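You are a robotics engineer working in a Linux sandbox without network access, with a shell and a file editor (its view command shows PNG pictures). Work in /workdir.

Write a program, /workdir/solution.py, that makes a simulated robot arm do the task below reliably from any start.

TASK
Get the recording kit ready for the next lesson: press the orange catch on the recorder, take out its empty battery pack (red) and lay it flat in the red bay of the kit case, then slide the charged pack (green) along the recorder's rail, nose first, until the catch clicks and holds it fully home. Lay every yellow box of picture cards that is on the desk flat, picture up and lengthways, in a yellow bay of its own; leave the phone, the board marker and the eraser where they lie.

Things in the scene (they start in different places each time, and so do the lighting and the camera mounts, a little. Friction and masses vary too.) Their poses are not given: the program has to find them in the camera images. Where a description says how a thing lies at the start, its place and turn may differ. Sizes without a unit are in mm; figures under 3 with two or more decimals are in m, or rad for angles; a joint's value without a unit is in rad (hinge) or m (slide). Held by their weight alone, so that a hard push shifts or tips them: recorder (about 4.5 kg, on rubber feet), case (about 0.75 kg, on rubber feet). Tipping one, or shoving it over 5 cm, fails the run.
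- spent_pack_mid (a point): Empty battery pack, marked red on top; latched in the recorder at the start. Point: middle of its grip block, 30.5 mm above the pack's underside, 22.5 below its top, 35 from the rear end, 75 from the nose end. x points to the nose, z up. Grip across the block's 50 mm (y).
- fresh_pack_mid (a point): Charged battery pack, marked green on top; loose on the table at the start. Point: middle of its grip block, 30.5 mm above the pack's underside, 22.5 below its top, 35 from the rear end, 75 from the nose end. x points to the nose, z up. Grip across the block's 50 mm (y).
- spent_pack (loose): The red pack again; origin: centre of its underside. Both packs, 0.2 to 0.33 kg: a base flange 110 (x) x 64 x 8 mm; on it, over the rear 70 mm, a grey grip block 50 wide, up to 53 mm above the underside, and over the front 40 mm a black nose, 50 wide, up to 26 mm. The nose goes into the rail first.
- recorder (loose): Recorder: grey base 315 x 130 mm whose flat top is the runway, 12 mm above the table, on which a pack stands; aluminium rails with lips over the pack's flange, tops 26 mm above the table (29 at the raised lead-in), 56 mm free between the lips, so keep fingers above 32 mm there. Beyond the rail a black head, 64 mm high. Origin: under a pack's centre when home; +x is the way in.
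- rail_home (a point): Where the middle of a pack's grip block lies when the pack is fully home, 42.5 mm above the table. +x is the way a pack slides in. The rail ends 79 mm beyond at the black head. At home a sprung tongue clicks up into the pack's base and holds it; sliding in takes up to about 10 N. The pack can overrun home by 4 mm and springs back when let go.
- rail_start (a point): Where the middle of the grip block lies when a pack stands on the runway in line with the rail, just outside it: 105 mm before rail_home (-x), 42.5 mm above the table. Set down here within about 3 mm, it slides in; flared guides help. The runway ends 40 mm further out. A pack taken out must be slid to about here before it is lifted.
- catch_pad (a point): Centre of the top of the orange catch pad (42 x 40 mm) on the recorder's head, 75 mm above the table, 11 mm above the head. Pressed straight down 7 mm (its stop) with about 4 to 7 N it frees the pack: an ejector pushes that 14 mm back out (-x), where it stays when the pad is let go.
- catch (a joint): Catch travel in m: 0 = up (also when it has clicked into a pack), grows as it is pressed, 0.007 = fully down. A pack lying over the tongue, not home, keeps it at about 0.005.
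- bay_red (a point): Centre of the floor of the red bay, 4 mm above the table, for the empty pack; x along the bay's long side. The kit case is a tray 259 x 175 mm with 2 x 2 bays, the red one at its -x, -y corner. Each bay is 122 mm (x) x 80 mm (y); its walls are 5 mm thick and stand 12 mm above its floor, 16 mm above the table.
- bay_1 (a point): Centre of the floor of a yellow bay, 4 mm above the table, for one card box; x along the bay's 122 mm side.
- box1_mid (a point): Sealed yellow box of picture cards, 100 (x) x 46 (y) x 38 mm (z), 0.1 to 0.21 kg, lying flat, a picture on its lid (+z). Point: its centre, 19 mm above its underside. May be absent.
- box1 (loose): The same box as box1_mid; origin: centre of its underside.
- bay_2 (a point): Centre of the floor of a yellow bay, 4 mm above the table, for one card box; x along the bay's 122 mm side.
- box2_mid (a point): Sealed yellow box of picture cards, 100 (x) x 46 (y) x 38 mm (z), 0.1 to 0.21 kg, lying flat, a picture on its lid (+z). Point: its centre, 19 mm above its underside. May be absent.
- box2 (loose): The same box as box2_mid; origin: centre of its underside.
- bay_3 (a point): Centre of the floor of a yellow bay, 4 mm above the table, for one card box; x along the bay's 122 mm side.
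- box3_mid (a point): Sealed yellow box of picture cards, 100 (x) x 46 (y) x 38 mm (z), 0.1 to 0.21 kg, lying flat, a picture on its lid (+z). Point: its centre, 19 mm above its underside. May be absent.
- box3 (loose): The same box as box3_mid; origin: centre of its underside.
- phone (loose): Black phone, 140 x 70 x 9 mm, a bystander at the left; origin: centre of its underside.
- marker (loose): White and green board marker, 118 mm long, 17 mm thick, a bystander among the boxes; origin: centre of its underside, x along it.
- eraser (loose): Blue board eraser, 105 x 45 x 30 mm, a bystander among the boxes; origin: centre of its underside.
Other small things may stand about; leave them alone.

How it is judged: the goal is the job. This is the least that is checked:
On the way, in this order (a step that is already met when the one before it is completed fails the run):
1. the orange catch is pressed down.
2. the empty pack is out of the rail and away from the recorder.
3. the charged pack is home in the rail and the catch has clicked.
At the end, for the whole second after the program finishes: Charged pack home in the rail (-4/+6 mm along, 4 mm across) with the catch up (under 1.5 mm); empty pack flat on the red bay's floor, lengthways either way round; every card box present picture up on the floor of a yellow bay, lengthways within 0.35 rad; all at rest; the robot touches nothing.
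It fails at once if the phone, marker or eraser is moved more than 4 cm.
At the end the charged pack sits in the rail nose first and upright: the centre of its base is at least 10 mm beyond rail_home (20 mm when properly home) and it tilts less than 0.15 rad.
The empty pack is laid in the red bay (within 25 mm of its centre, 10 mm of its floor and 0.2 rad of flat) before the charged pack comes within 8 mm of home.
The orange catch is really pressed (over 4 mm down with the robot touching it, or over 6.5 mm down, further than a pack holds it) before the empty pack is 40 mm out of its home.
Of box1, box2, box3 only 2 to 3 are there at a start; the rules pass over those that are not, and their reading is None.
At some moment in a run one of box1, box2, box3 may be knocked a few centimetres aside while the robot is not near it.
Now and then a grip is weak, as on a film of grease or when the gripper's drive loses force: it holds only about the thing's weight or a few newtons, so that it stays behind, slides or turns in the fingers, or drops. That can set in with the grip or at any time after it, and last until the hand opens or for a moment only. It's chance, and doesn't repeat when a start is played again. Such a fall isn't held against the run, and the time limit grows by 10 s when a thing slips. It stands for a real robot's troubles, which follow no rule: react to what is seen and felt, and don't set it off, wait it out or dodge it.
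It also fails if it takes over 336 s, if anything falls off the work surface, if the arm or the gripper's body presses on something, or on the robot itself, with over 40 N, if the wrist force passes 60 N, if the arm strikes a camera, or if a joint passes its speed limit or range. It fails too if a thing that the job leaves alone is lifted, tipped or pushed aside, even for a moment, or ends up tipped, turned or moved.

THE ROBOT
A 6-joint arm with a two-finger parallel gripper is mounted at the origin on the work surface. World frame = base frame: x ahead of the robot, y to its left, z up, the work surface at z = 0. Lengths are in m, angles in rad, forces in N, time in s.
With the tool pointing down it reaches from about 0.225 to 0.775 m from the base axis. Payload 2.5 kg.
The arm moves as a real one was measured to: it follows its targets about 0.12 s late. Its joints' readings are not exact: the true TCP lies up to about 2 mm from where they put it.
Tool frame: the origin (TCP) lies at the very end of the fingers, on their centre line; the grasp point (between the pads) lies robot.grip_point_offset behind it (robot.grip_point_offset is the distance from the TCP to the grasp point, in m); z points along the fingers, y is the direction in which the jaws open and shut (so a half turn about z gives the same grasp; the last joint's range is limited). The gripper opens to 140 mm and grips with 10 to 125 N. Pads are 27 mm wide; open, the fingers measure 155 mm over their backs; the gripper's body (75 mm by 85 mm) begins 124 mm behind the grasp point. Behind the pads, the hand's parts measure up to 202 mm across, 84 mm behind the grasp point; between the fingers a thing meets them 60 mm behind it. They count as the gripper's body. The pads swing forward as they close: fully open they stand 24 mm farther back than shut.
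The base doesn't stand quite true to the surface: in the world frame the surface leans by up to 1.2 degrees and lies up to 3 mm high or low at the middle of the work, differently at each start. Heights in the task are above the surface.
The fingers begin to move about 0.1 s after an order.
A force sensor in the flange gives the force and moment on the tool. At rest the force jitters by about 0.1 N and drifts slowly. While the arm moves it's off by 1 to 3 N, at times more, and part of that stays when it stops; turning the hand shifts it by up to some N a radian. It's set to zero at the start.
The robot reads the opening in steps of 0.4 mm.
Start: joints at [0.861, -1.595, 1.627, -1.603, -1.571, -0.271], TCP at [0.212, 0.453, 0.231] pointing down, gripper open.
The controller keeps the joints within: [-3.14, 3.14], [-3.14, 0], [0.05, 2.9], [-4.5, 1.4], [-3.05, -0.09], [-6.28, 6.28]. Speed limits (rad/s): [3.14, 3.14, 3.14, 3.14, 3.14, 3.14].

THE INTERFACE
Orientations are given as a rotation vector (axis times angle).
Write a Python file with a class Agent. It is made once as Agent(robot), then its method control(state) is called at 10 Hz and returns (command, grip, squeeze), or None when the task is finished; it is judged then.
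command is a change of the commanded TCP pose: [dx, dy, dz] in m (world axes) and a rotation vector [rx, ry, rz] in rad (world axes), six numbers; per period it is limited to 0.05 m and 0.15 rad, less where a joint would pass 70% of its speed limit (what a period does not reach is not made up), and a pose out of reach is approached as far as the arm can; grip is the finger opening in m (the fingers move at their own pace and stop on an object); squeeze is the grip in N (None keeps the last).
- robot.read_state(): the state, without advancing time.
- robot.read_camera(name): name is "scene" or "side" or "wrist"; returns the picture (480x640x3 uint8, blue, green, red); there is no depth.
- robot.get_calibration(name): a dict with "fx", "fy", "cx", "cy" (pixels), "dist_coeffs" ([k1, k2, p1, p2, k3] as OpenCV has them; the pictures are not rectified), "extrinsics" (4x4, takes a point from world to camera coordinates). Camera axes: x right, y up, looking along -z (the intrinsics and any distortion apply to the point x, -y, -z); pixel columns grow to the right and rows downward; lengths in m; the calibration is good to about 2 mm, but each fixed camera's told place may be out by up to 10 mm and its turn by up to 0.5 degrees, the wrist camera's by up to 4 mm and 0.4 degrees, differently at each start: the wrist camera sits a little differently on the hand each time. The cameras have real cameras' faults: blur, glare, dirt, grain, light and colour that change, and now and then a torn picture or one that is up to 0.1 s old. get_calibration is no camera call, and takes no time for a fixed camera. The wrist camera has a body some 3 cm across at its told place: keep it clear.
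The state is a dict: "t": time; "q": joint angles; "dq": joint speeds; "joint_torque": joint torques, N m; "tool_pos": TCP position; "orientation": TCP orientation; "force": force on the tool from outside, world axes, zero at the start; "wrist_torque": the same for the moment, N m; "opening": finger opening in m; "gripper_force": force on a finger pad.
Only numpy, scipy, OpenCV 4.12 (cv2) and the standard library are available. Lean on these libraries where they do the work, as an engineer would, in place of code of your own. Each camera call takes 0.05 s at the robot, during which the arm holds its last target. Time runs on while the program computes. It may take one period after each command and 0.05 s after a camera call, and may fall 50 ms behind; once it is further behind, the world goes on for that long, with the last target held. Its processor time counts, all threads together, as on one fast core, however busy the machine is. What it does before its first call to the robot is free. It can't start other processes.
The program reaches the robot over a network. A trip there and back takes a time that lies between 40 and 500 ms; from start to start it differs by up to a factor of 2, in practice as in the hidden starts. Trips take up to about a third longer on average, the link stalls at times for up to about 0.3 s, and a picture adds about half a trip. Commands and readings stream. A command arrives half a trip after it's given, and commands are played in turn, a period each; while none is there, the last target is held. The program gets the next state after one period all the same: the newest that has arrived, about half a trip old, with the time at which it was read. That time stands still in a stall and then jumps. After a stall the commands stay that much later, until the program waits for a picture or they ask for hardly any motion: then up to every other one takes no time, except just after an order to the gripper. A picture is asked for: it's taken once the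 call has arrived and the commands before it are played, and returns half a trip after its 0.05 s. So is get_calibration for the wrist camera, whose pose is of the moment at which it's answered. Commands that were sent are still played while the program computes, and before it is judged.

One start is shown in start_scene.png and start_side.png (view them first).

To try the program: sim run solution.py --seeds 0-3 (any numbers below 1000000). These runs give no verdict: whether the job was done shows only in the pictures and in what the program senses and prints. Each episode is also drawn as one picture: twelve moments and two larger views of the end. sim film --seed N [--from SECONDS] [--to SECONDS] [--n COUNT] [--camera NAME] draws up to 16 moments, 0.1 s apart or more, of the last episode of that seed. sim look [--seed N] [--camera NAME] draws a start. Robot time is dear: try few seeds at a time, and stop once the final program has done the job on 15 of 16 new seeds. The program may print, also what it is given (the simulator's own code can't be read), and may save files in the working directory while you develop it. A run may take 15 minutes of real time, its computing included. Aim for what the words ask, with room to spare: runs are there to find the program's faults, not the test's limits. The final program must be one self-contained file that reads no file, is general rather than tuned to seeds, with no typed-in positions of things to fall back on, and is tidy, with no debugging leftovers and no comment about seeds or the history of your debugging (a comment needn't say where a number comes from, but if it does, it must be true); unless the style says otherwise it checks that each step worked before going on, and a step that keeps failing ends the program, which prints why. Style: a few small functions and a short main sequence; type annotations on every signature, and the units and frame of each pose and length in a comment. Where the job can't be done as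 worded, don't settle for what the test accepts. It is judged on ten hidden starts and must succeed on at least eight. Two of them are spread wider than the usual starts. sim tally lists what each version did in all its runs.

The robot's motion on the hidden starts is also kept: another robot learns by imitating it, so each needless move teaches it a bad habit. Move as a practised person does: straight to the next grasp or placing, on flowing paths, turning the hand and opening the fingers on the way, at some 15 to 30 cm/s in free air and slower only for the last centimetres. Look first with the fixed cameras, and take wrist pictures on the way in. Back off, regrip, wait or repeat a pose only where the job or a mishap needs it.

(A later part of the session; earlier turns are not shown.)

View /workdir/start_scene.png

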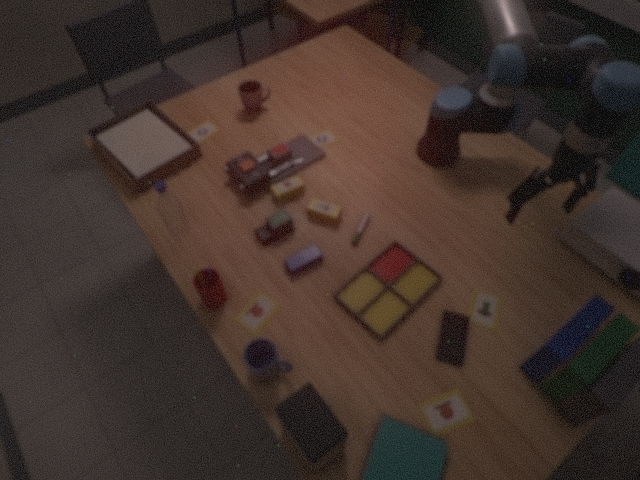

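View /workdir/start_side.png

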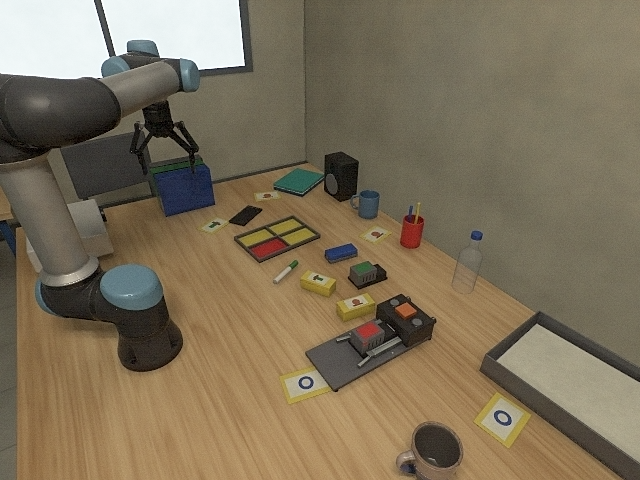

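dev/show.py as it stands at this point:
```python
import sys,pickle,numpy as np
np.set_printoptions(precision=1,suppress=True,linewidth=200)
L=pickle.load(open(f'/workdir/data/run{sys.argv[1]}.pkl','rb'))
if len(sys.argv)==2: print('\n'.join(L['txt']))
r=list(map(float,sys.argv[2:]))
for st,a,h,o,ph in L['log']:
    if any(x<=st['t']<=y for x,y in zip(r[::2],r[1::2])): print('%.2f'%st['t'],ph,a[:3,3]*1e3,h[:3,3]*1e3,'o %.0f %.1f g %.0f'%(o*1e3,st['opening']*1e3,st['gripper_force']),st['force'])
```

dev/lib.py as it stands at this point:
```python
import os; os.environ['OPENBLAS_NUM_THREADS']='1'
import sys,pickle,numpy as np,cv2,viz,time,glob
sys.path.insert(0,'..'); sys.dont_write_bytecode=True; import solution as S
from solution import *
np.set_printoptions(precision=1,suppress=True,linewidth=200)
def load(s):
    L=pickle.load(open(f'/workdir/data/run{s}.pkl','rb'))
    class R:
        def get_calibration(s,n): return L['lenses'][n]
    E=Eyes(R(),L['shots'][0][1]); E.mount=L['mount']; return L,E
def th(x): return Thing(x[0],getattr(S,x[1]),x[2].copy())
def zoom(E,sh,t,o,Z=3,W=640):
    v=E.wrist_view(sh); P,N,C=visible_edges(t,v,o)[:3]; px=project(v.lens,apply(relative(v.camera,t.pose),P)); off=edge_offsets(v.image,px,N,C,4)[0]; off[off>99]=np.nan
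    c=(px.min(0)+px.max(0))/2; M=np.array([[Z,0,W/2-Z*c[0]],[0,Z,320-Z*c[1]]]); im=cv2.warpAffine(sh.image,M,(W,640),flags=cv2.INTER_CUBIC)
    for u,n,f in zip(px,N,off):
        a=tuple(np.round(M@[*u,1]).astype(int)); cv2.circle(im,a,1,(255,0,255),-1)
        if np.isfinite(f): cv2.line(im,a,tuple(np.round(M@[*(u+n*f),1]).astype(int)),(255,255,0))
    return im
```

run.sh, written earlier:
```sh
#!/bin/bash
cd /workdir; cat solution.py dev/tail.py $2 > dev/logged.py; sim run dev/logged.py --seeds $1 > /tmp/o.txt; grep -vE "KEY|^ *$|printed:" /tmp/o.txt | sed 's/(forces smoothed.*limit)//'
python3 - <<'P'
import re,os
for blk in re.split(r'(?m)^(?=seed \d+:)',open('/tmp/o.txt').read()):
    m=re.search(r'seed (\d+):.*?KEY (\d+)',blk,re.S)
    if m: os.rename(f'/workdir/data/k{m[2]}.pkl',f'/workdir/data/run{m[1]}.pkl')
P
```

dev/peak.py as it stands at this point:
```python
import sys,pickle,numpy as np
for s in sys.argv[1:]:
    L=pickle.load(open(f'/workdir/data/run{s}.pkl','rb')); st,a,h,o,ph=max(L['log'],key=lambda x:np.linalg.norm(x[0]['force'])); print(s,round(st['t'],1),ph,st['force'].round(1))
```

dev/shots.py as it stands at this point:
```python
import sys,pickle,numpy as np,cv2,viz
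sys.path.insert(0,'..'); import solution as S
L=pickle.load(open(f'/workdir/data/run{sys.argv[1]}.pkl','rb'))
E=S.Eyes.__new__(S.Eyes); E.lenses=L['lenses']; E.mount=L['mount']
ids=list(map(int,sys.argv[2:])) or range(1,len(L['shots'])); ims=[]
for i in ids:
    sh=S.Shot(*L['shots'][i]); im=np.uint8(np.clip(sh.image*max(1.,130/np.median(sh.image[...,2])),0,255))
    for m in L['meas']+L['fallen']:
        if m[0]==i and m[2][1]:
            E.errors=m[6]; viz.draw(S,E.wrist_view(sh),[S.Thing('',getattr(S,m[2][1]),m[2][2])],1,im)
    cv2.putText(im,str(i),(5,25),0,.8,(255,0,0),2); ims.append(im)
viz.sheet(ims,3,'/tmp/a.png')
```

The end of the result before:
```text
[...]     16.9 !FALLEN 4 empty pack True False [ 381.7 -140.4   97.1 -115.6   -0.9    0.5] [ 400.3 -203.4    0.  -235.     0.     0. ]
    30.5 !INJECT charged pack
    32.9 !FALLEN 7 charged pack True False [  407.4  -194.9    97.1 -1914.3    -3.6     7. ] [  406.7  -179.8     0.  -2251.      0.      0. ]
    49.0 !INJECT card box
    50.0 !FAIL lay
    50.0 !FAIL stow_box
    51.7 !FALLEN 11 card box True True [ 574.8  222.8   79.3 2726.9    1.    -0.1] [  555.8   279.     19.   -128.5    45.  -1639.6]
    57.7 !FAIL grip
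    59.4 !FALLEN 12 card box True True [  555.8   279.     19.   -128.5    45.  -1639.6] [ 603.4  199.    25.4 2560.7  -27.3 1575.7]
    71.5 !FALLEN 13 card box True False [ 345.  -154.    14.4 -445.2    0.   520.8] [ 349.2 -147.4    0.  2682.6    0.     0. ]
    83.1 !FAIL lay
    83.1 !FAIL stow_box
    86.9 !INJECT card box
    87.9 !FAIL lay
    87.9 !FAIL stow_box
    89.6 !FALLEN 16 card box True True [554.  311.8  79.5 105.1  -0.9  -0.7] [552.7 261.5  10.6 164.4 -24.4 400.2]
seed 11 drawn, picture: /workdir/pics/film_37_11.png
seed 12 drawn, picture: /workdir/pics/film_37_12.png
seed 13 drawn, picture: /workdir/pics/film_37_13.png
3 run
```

```bash
cd /workdir/dev; ls -t ../data | head; cat > claim.py <<'E'
import glob,pickle,os,re,numpy as np
miss=[m for m in re.findall(r'seed (\d+): stopped',open('/tmp/o.txt').read())]
for f in glob.glob('/workdir/data/k*.pkl'):
    L=pickle.load(open(f,'rb')); s=miss[0] if len(miss)==1 else None
    for m in miss:
        g=f'/workdir/data/start{m}.pkl'
        if os.path.exists(g) and np.allclose(pickle.load(open(g,'rb'))['side'][1]['extrinsics'],L['lenses']['side']['extrinsics']): s=m
    print(f,s,L['log'][-1][0]['t'])
    if s: os.rename(f,f'/workdir/data/run{s}.pkl')
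E
python3 claim.py; echo "python3 dev/claim.py" >> run.sh; for s in 11 12; do python3 show.py $s | grep -E '!|roll'; done; python3 show.py 13 | tail -32 | cut -c1-110
cat > fallen.py <<'E'
from lib import *
ims=[]
for s in [a for a in sys.argv[1:] if a[0]!='-']:
  L,E=load(s)
  for m in L['fallen']:
    E.errors=m[5].copy(); E.covariance*=1e-4; E.covariance=np.eye(9)*1e-8; sh=Shot(*L['shots'][m[0]]); t=th(m[2]); ok=m[7]
    if '-n' in sys.argv:
        D=Desk.__new__(Desk); D.eyes=E; t=th(m[1]); D.things=[th(o) for o in m[3]]+[t]; D.case,D.recorder=D.things[:2]; t0=time.time(); ok=D.update_fallen(t,sh); print(s,m[0],ok,round(time.time()-t0,2),coordinates(t.pose)*1e3)
    v=E.wrist_view(sh); im=viz.draw(S,v,[t] if ok else [],2.01)[20:760,200:1100]; im=cv2.resize(im,(480,395),interpolation=cv2.INTER_AREA); cv2.putText(im,f'{s}/{m[0]}',(5,25),0,.8,(255,0,0),2); ims.append(im)
viz.sheet(ims,4,'/tmp/a.png')
E
python3 fallen.py 11 12 13
```

View /tmp/a.png

View /workdir/pics/film_37_12.png

```text
run12.pkl
run13.pkl
run11.pkl
run10.pkl
run9.pkl
run8.pkl
run6.pkl
run5.pkl
run7.pkl
run4.pkl
13.7 !INJECT empty pack
14.6 !FAIL stow_spent
16.7 !FALLEN 4 empty pack True False [ 382.5  -15.8   97.  -154.6   -0.3   -0.3] [ 383.4   27.1    0.  -165.1    0.     0. ]
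30.5 !INJECT charged pack
33.4 !FALLEN 7 charged pack True True [  514.    102.4    97.2 -1003.1     3.3     0.6] [ 534.7   40.1   30.1 -653.5   -8.7    4.3]
42.3 !FALLEN 9 charged pack True True [ 534.5   40.1    0.  -653.3    0.     0. ] [ 533.4   39.8   29.5 -618.1  -10.7   11.6]
60.4 !INJECT card box
61.5 !FAIL release
61.5 !FAIL lay
61.5 !FAIL stow_box
63.4 !FALLEN 13 card box True False [ 527.1 -252.6    9.  3039.1    5.4    2.1] [ 525.2 -252.7    4.   -99.2    0.     0. ]
12.9 !INJECT empty pack
13.6 !FAIL stow_spent
15.4 !FALLEN 4 empty pack True True [ 422.8 -139.5   97.1 -137.1   -1.2    0.3] [ 387.8 -157.2    6.3 -303.   -45.3 -184.9]
34.5 !INJECT charged pack
36.0 !FAIL check_hold
37.8 !FALLEN 8 charged pack True False [ 445.  -181.8   96.8  235.6    1.     2.6] [ 414.9 -219.8   12.    83.     0.     0. ]
51.0 !INJECT card box
52.0 !FAIL lay
52.0 !FAIL stow_box
53.6 !FALLEN 12 card box True True [ 580.3   67.1   79.3 2160.3   -2.    -0.1] [ 557.4    1.8   44.1 2031.     7.  2906. ]
53.6 > roll_over card box
65.0 !FALLEN 13 card box True True [  341.3   134.9    41.4 -2719.9     0.   2091.6] [  345.    124.9    38.5   453.8   -79.1 -3031.7]
65.0 > roll_over card box
79.3 !FALLEN 14 card box True True [  341.3   134.9    41.4 -2719.9     0.   2091.6] [  346.1   116.7    19.4   353.9   -49.4 -1579.9]
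79.3 > roll_over card box
89.5 !FALLEN 15 card box True False [ 338.4  141.3   14.4  421.7    0.  -520.8] [338.8 135.6   0.  474.6   0.    0. ]
100.5 !INJECT card box
101.6 !FAIL lay
101.6 !FAIL stow_box
103.5 !FALLEN 17 card box True True [ 557.8  326.3   78.9 2832.5   -8.5    7.8] [ 549.2  390.2    4.5 1532.2  -17.5 3074.2]
103.5 > roll_over card box
106.8 !FAIL grip
71.5 > grip card box
74.5 > stow_box card box
74.5 > lay card box
78.0 > release
78.3 > locate card box
80.6    meas 14 card box STANDING 0.77 0.92 [540.3  50.    0.  717.8] [-2.7  0.1 -1.5 -0.4 -0.9 -1.2  0.6 13.8
80.6 > grip card box
82.1 > stow_box card box
82.1 > lay card box
82.8 > release
83.1 !FAIL lay
83.1 !FAIL stow_box
83.1 > locate card box
84.2    meas 15 card box STANDING 0.78 0.91 [540.1  50.    0.  717.3] [-2.7  0.1 -1.5 -0.4 -0.9 -1.2  0.6 13.8
84.2 > grip card box
85.6 > stow_box card box
85.6 > lay card box
86.9 !INJECT card box
87.6 > release
87.9 !FAIL lay
87.9 !FAIL stow_box
87.9 > locate card box
87.9 > hunt card box
89.6 !FALLEN 16 card box True True [554.  311.8  79.5 105.1  -0.9  -0.7] [552.7 261.5  10.6 164.4 -24.4 400.2]
89.6 > grip card box
94.4 > stow_box card box
94.4 > lay card box
96.6 > release
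98.9    meas 17 kit case STANDING 0.63 0.67 [ 487.3  385.5    0.  -150.9] [-2.8  0.1 -1.5 -0.5 -1.3 -1.2  0.7 
98.9    meas 17 empty pack STANDING 0.86 0.96 [ 417.2  353.     4.  -149.7] [-2.8  0.1 -1.5 -0.5 -1.3 -1.2  0.
98.9    meas 17 card box STANDING 0.86 0.79 [ 546.   334.5    4.  2996.9] [-2.8  0.1 -1.5 -0.5 -1.3 -1.2  0.7 
98.9    meas 17 card box STANDING 0.82 0.74 [ 559.   421.4    4.  -153.3] [-2.8  0.1 -1.5 -0.5 -1.3 -1.2  0.7
```

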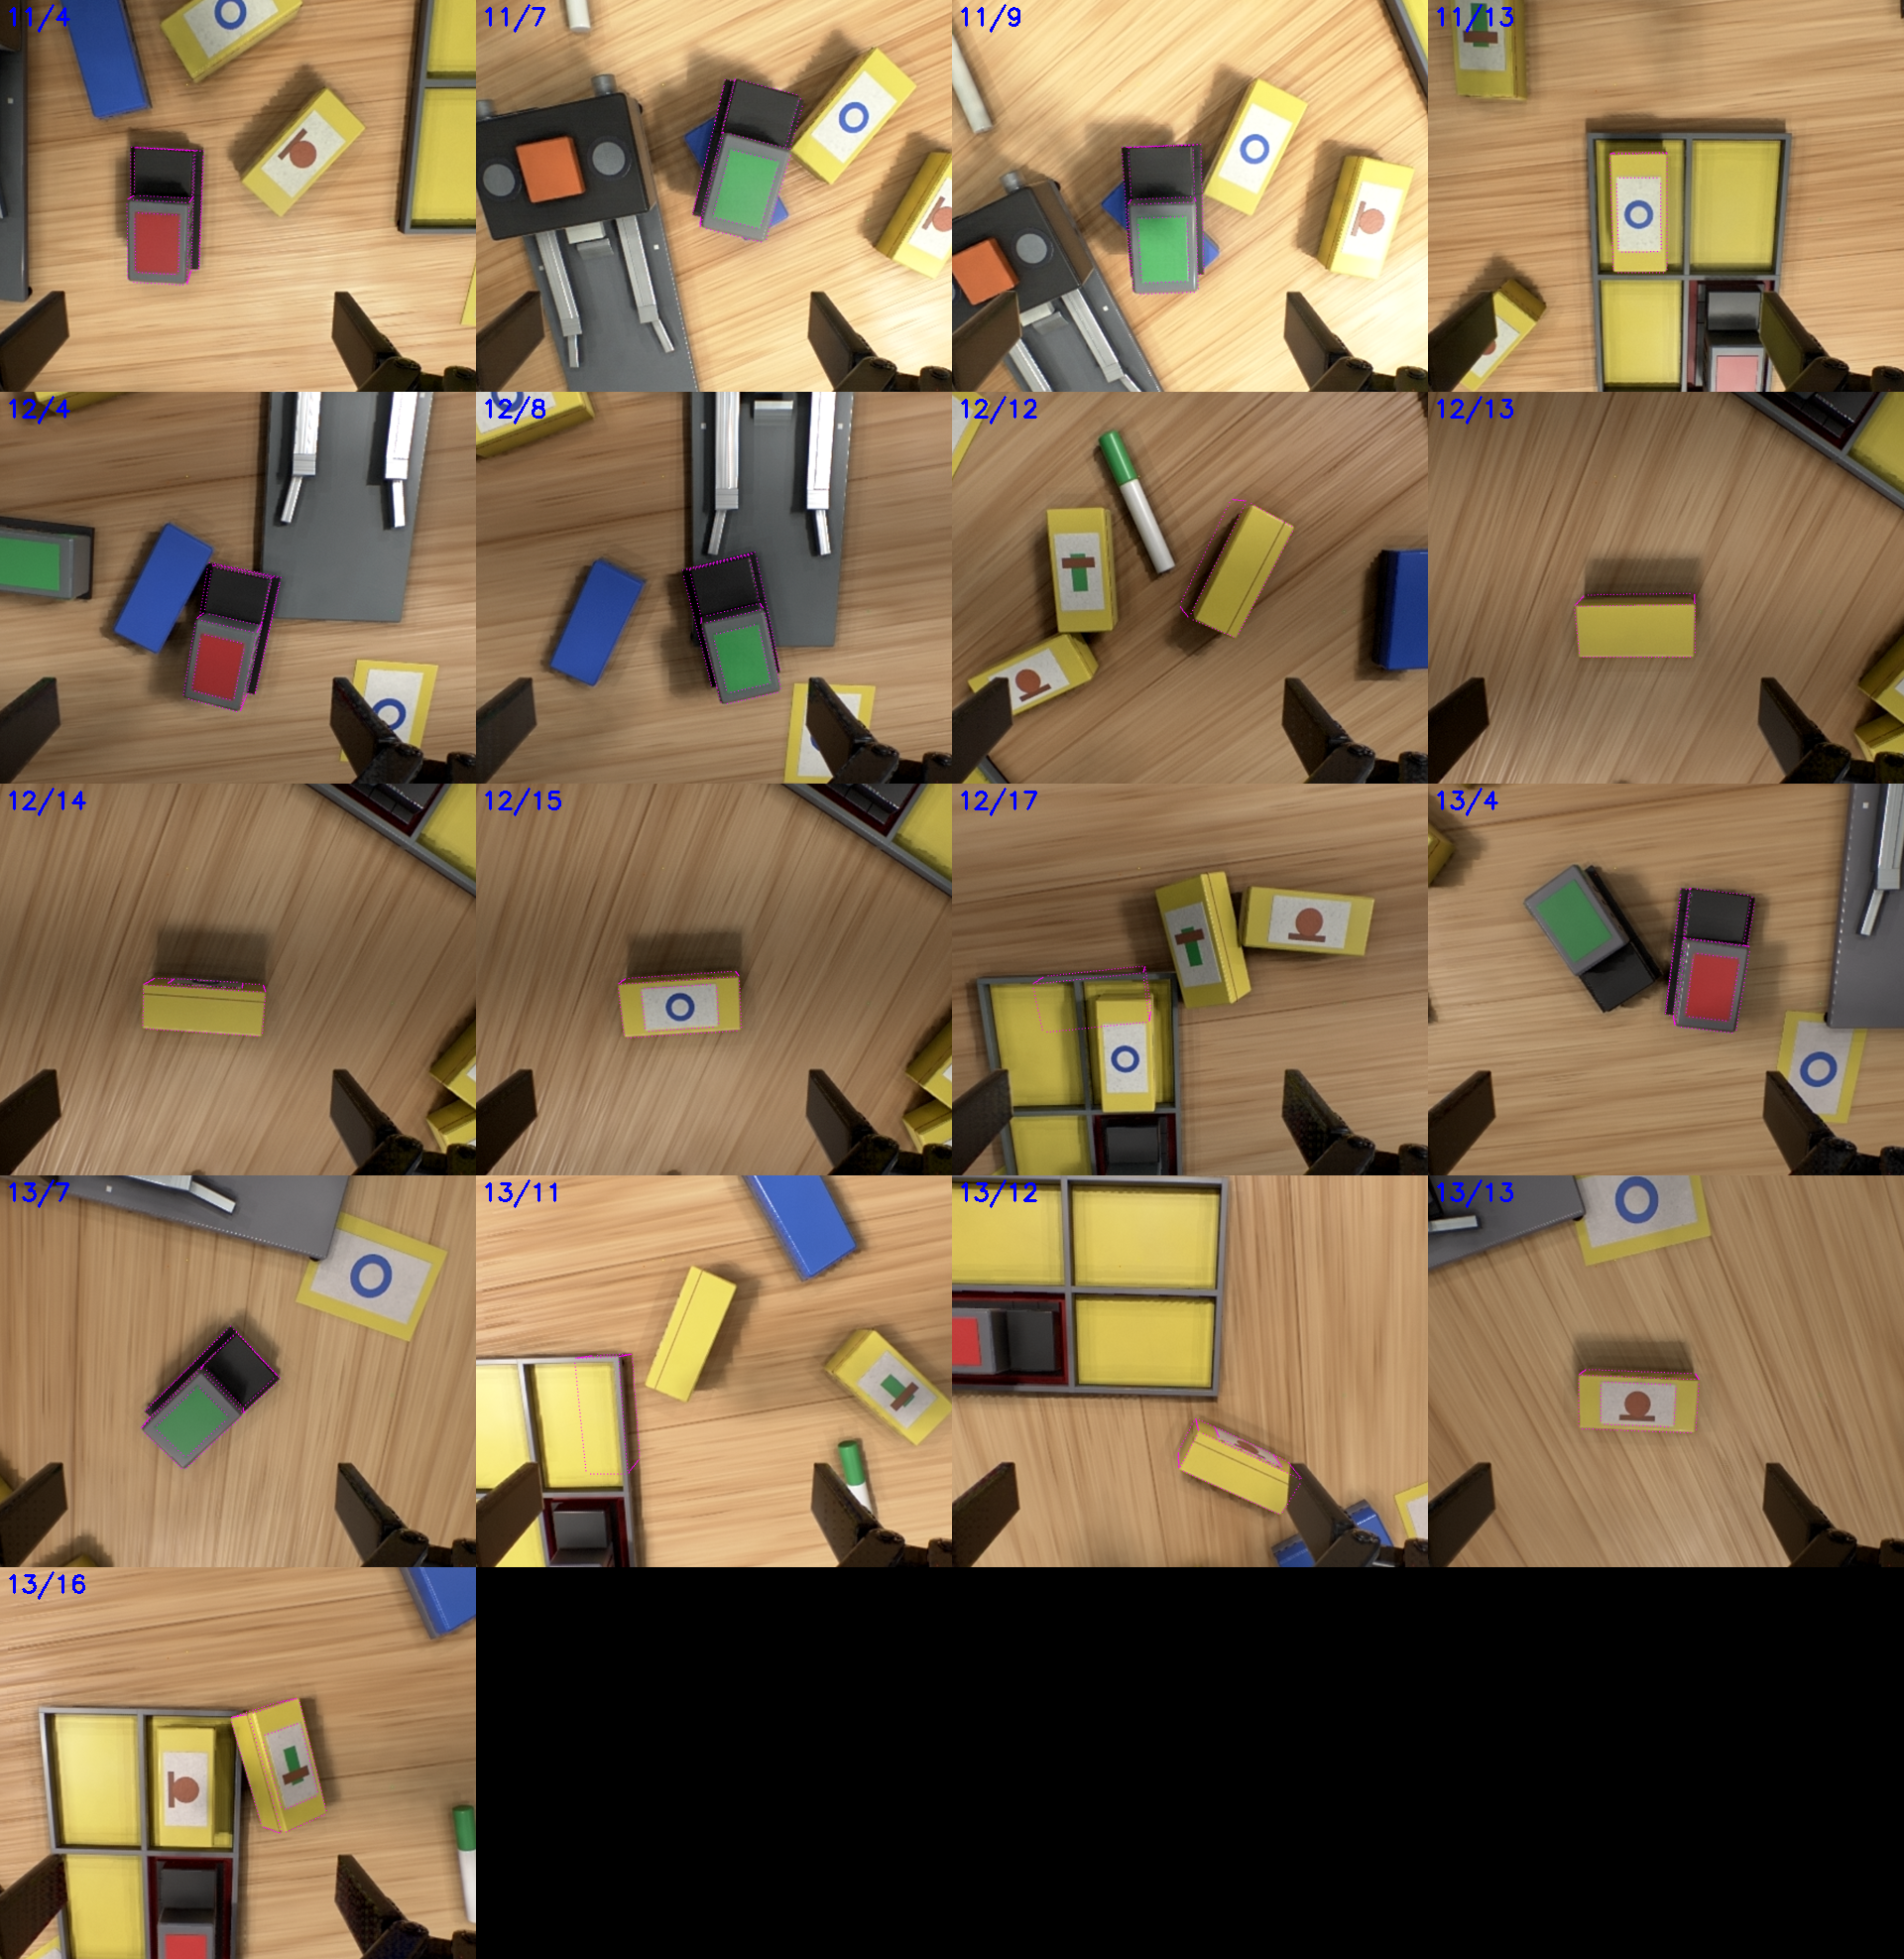

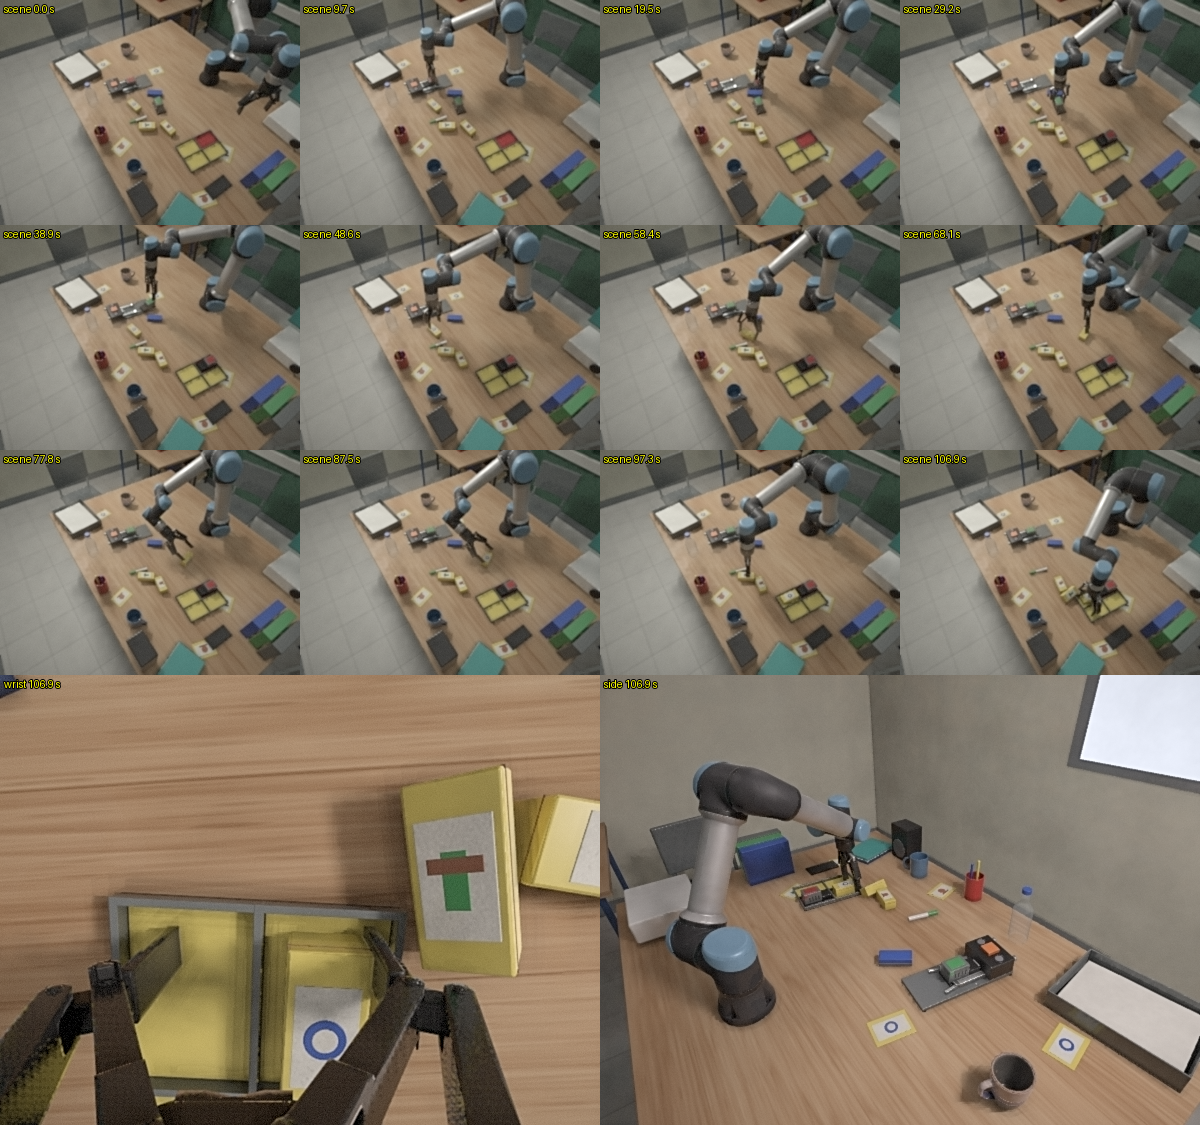

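```bash
cd /workdir/dev; python3 show.py 11 | cut -c1-130 | sed -n '/^33.4/,$p'; python3 show.py 11 74.5 77 38.5 40.5; cd ..; sim film --seed 11 --from 72.5 --to 76.4 --n 8 --camera wrist
```

```text
33.4 !FALLEN 7 charged pack True True [  514.    102.4    97.2 -1003.1     3.3     0.6] [ 534.7   40.1   30.1 -653.5   -8.7    4.3
33.4 > grip charged pack
38.2 > insert_fresh charged pack
39.1 > locate charged pack
40.8    meas 8 charged pack STANDING 0.88 0.51 [ 518.6   48.6    0.  -623.8] [ -1.6   1.8   2.2   0.2   1.    2.1  -3.   -4.2 -10.
40.8    MISS 8 charged pack 0.88
40.8    meas 8 eraser STANDING 0.62 0.17 [ 541.    43.1    0.  1159. ] [ -1.6   1.8   2.2   0.2   1.    2.1  -3.   -4.2 -10.6]
40.8    MISS 8 eraser 0.62
40.8    meas 8 card box STANDING 0.83 0.74 [ 529.6  -50.7    0.  2065.4] [ -1.6   1.8   2.2   0.2   1.    2.1  -3.   -4.2 -10.6]
40.8 > hunt charged pack
42.3 !FALLEN 9 charged pack True True [ 534.5   40.1    0.  -653.3    0.     0. ] [ 533.4   39.8   29.5 -618.1  -10.7   11.6]
42.3 > grip charged pack
47.1 > insert_fresh charged pack
48.8 > check_hold charged pack recorder
49.6    meas 10 recorder STANDING 0.66 0.99 [ 485.3  202.9   -0.  -228.4] [ -1.7   1.8   2.2   0.2   0.9   2.   -3.   -4.1 -10.3]
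49.6    meas 10 charged pack HELD 0.66 0.98 [ 0.  0.  0. -0.  0. -0.] [ -1.7   1.8   2.2   0.2   0.9   2.   -3.   -4.1 -10.3]
52.8 > release
53.1 > locate charged pack
54.8    meas 11 recorder STANDING 0.66 0.94 [ 485.8  201.9   -0.  -229.1] [ -1.7   1.8   2.3   0.1   0.7   2.2  -3.1  -3.5 -10.7]
54.8    meas 11 charged pack STANDING 0.66 0.88 [ 484.7  203.3   12.  -218. ] [ -1.8   1.7   2.3   0.1   0.2   2.5  -3.1  -2.7 -10
54.8 > locate card box
57.1    meas 12 card box STANDING 0.85 0.94 [ 529.7  -50.1    0.  2058.4] [ -1.8   1.7   2.3   0.1   0.2   2.5  -3.1  -2.7 -10.5]
57.1    meas 12 eraser STANDING 0.91 0.83 [523.4  51.8   0.  130.8] [ -1.8   1.7   2.3   0.1   0.2   2.5  -3.1  -2.7 -10.5]
57.1    meas 12 card box STANDING 0.77 0.59 [ 420.7  -95.2    0.  2289.1] [ -1.8   1.7   2.3   0.1   0.2   2.5  -3.1  -2.7 -10.5]
57.1 > grip card box
58.7 > stow_box card box
58.7 > lay card box
60.4 !INJECT card box
61.2 > release
61.5 !FAIL release
61.5 !FAIL lay
61.5 !FAIL stow_box
61.5 > locate card box
61.5 > hunt card box
63.4    meas 13 card box STANDING 0.41 0.84 [ 525.2 -252.7    4.   -99.2] [ -1.8   1.7   2.3   0.1   0.2   2.5  -3.1  -2.7 -10.5]
63.4 !FALLEN 13 card box True False [ 527.1 -252.6    9.  3039.1    5.4    2.1] [ 525.2 -252.7    4.   -99.2    0.     0. ]
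38.57 insert_fresh [525.7  47.1 104.7] [526.6  46.2  56.1] o 38 49.2 g 21 [-1.4  1.9  0.7]
38.68 insert_fresh [520.   53.5 117.2] [526.4  46.2  56.6] o 38 49.2 g 21 [-1.1  2.  -1.9]
38.78 insert_fresh [506.6  68.4 122.3] [526.2  46.3  60.1] o 38 49.2 g 20 [-0.6  2.6 -2.1]
38.88 insert_fresh [488.7  88.5 123. ] [526.2  46.3  69.4] o 38 48.9 g 20 [-1.2  1.4 -2.5]
38.98 insert_fresh [470.  109.4 123. ] [526.3  46.3  82.7] o 38 47.0 g 15 [0.  5.4 3. ]
39.08 locate [470.3 109.1 122.9] [525.4  47.6 100.3] o 78 38.0 g 0 [0.  0.1 0.7]
39.17 locate [473.9 105.  121.2] [521.6  51.9 111.5] o 78 38.0 g 0 [0.6 0.1 1.9]
39.28 locate [484.6  93.1 116.3] [508.8  66.4 120.2] o 78 38.0 g 0 [-0.   1.1  2.1]
39.38 locate [500.9  74.8 108.6] [494.   83.2 122.4] o 78 38.0 g 0 [-0.6  1.4  0.8]
39.43 locate [516.   58.   99.5] [483.6  94.8 122.8] o 78 38.0 g 0 [-1.5  3.7  0.4]
39.58 locate [524.4  48.6  90.8] [472.2 107.4 123. ] o 78 56.3 g 0 [-2.5  2.4  0.9]
39.67 locate [526.4  46.3  85.9] [474.2 105.  121.4] o 78 77.6 g 0 [-3.1  2.9  1.2]
39.78 locate [526.5  46.2  85. ] [483.8  94.5 117.1] o 78 78.0 g 0 [-2.3  3.2  0.3]
39.88 locate [526.5  46.2  85. ] [497.9  78.9 110.2] o 78 78.0 g 0 [-2.1  2.1 -0.7]
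39.94 locate [526.5  46.2  85. ] [506.6  69.1 105.3] o 78 78.0 g 0 [-1.2  1.1  0.8]
40.08 locate [526.5  46.2  85. ] [520.7  52.7  93.8] o 78 78.0 g 0 [-0.2  1.3  0. ]
40.18 locate [526.5  46.2  85. ] [525.1  47.6  87.6] o 78 78.0 g 0 [-1.3  2.  -0. ]
40.27 hunt [526.4  46.3  85.4] [526.5  46.2  85. ] o 140 78.0 g 0 [-1.1  2.1  0.1]
picture: /workdir/pics/part_0_11.png
```

View /workdir/pics/part_0_11.png

```bash
cd /workdir; sim film --seed 11 --from 67.5 --to 76.4 --n 16 --camera side
```

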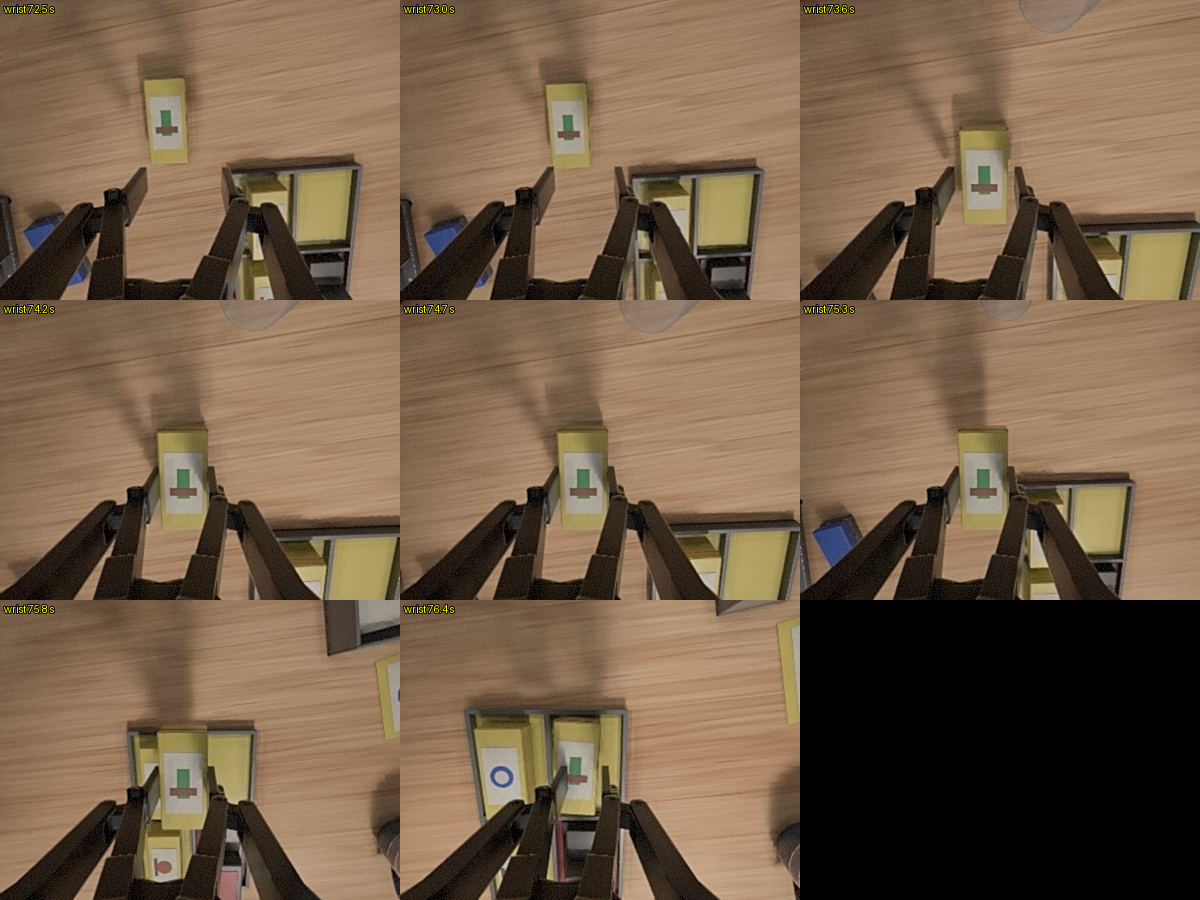

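```text
picture: /workdir/pics/part_1_11.png
```

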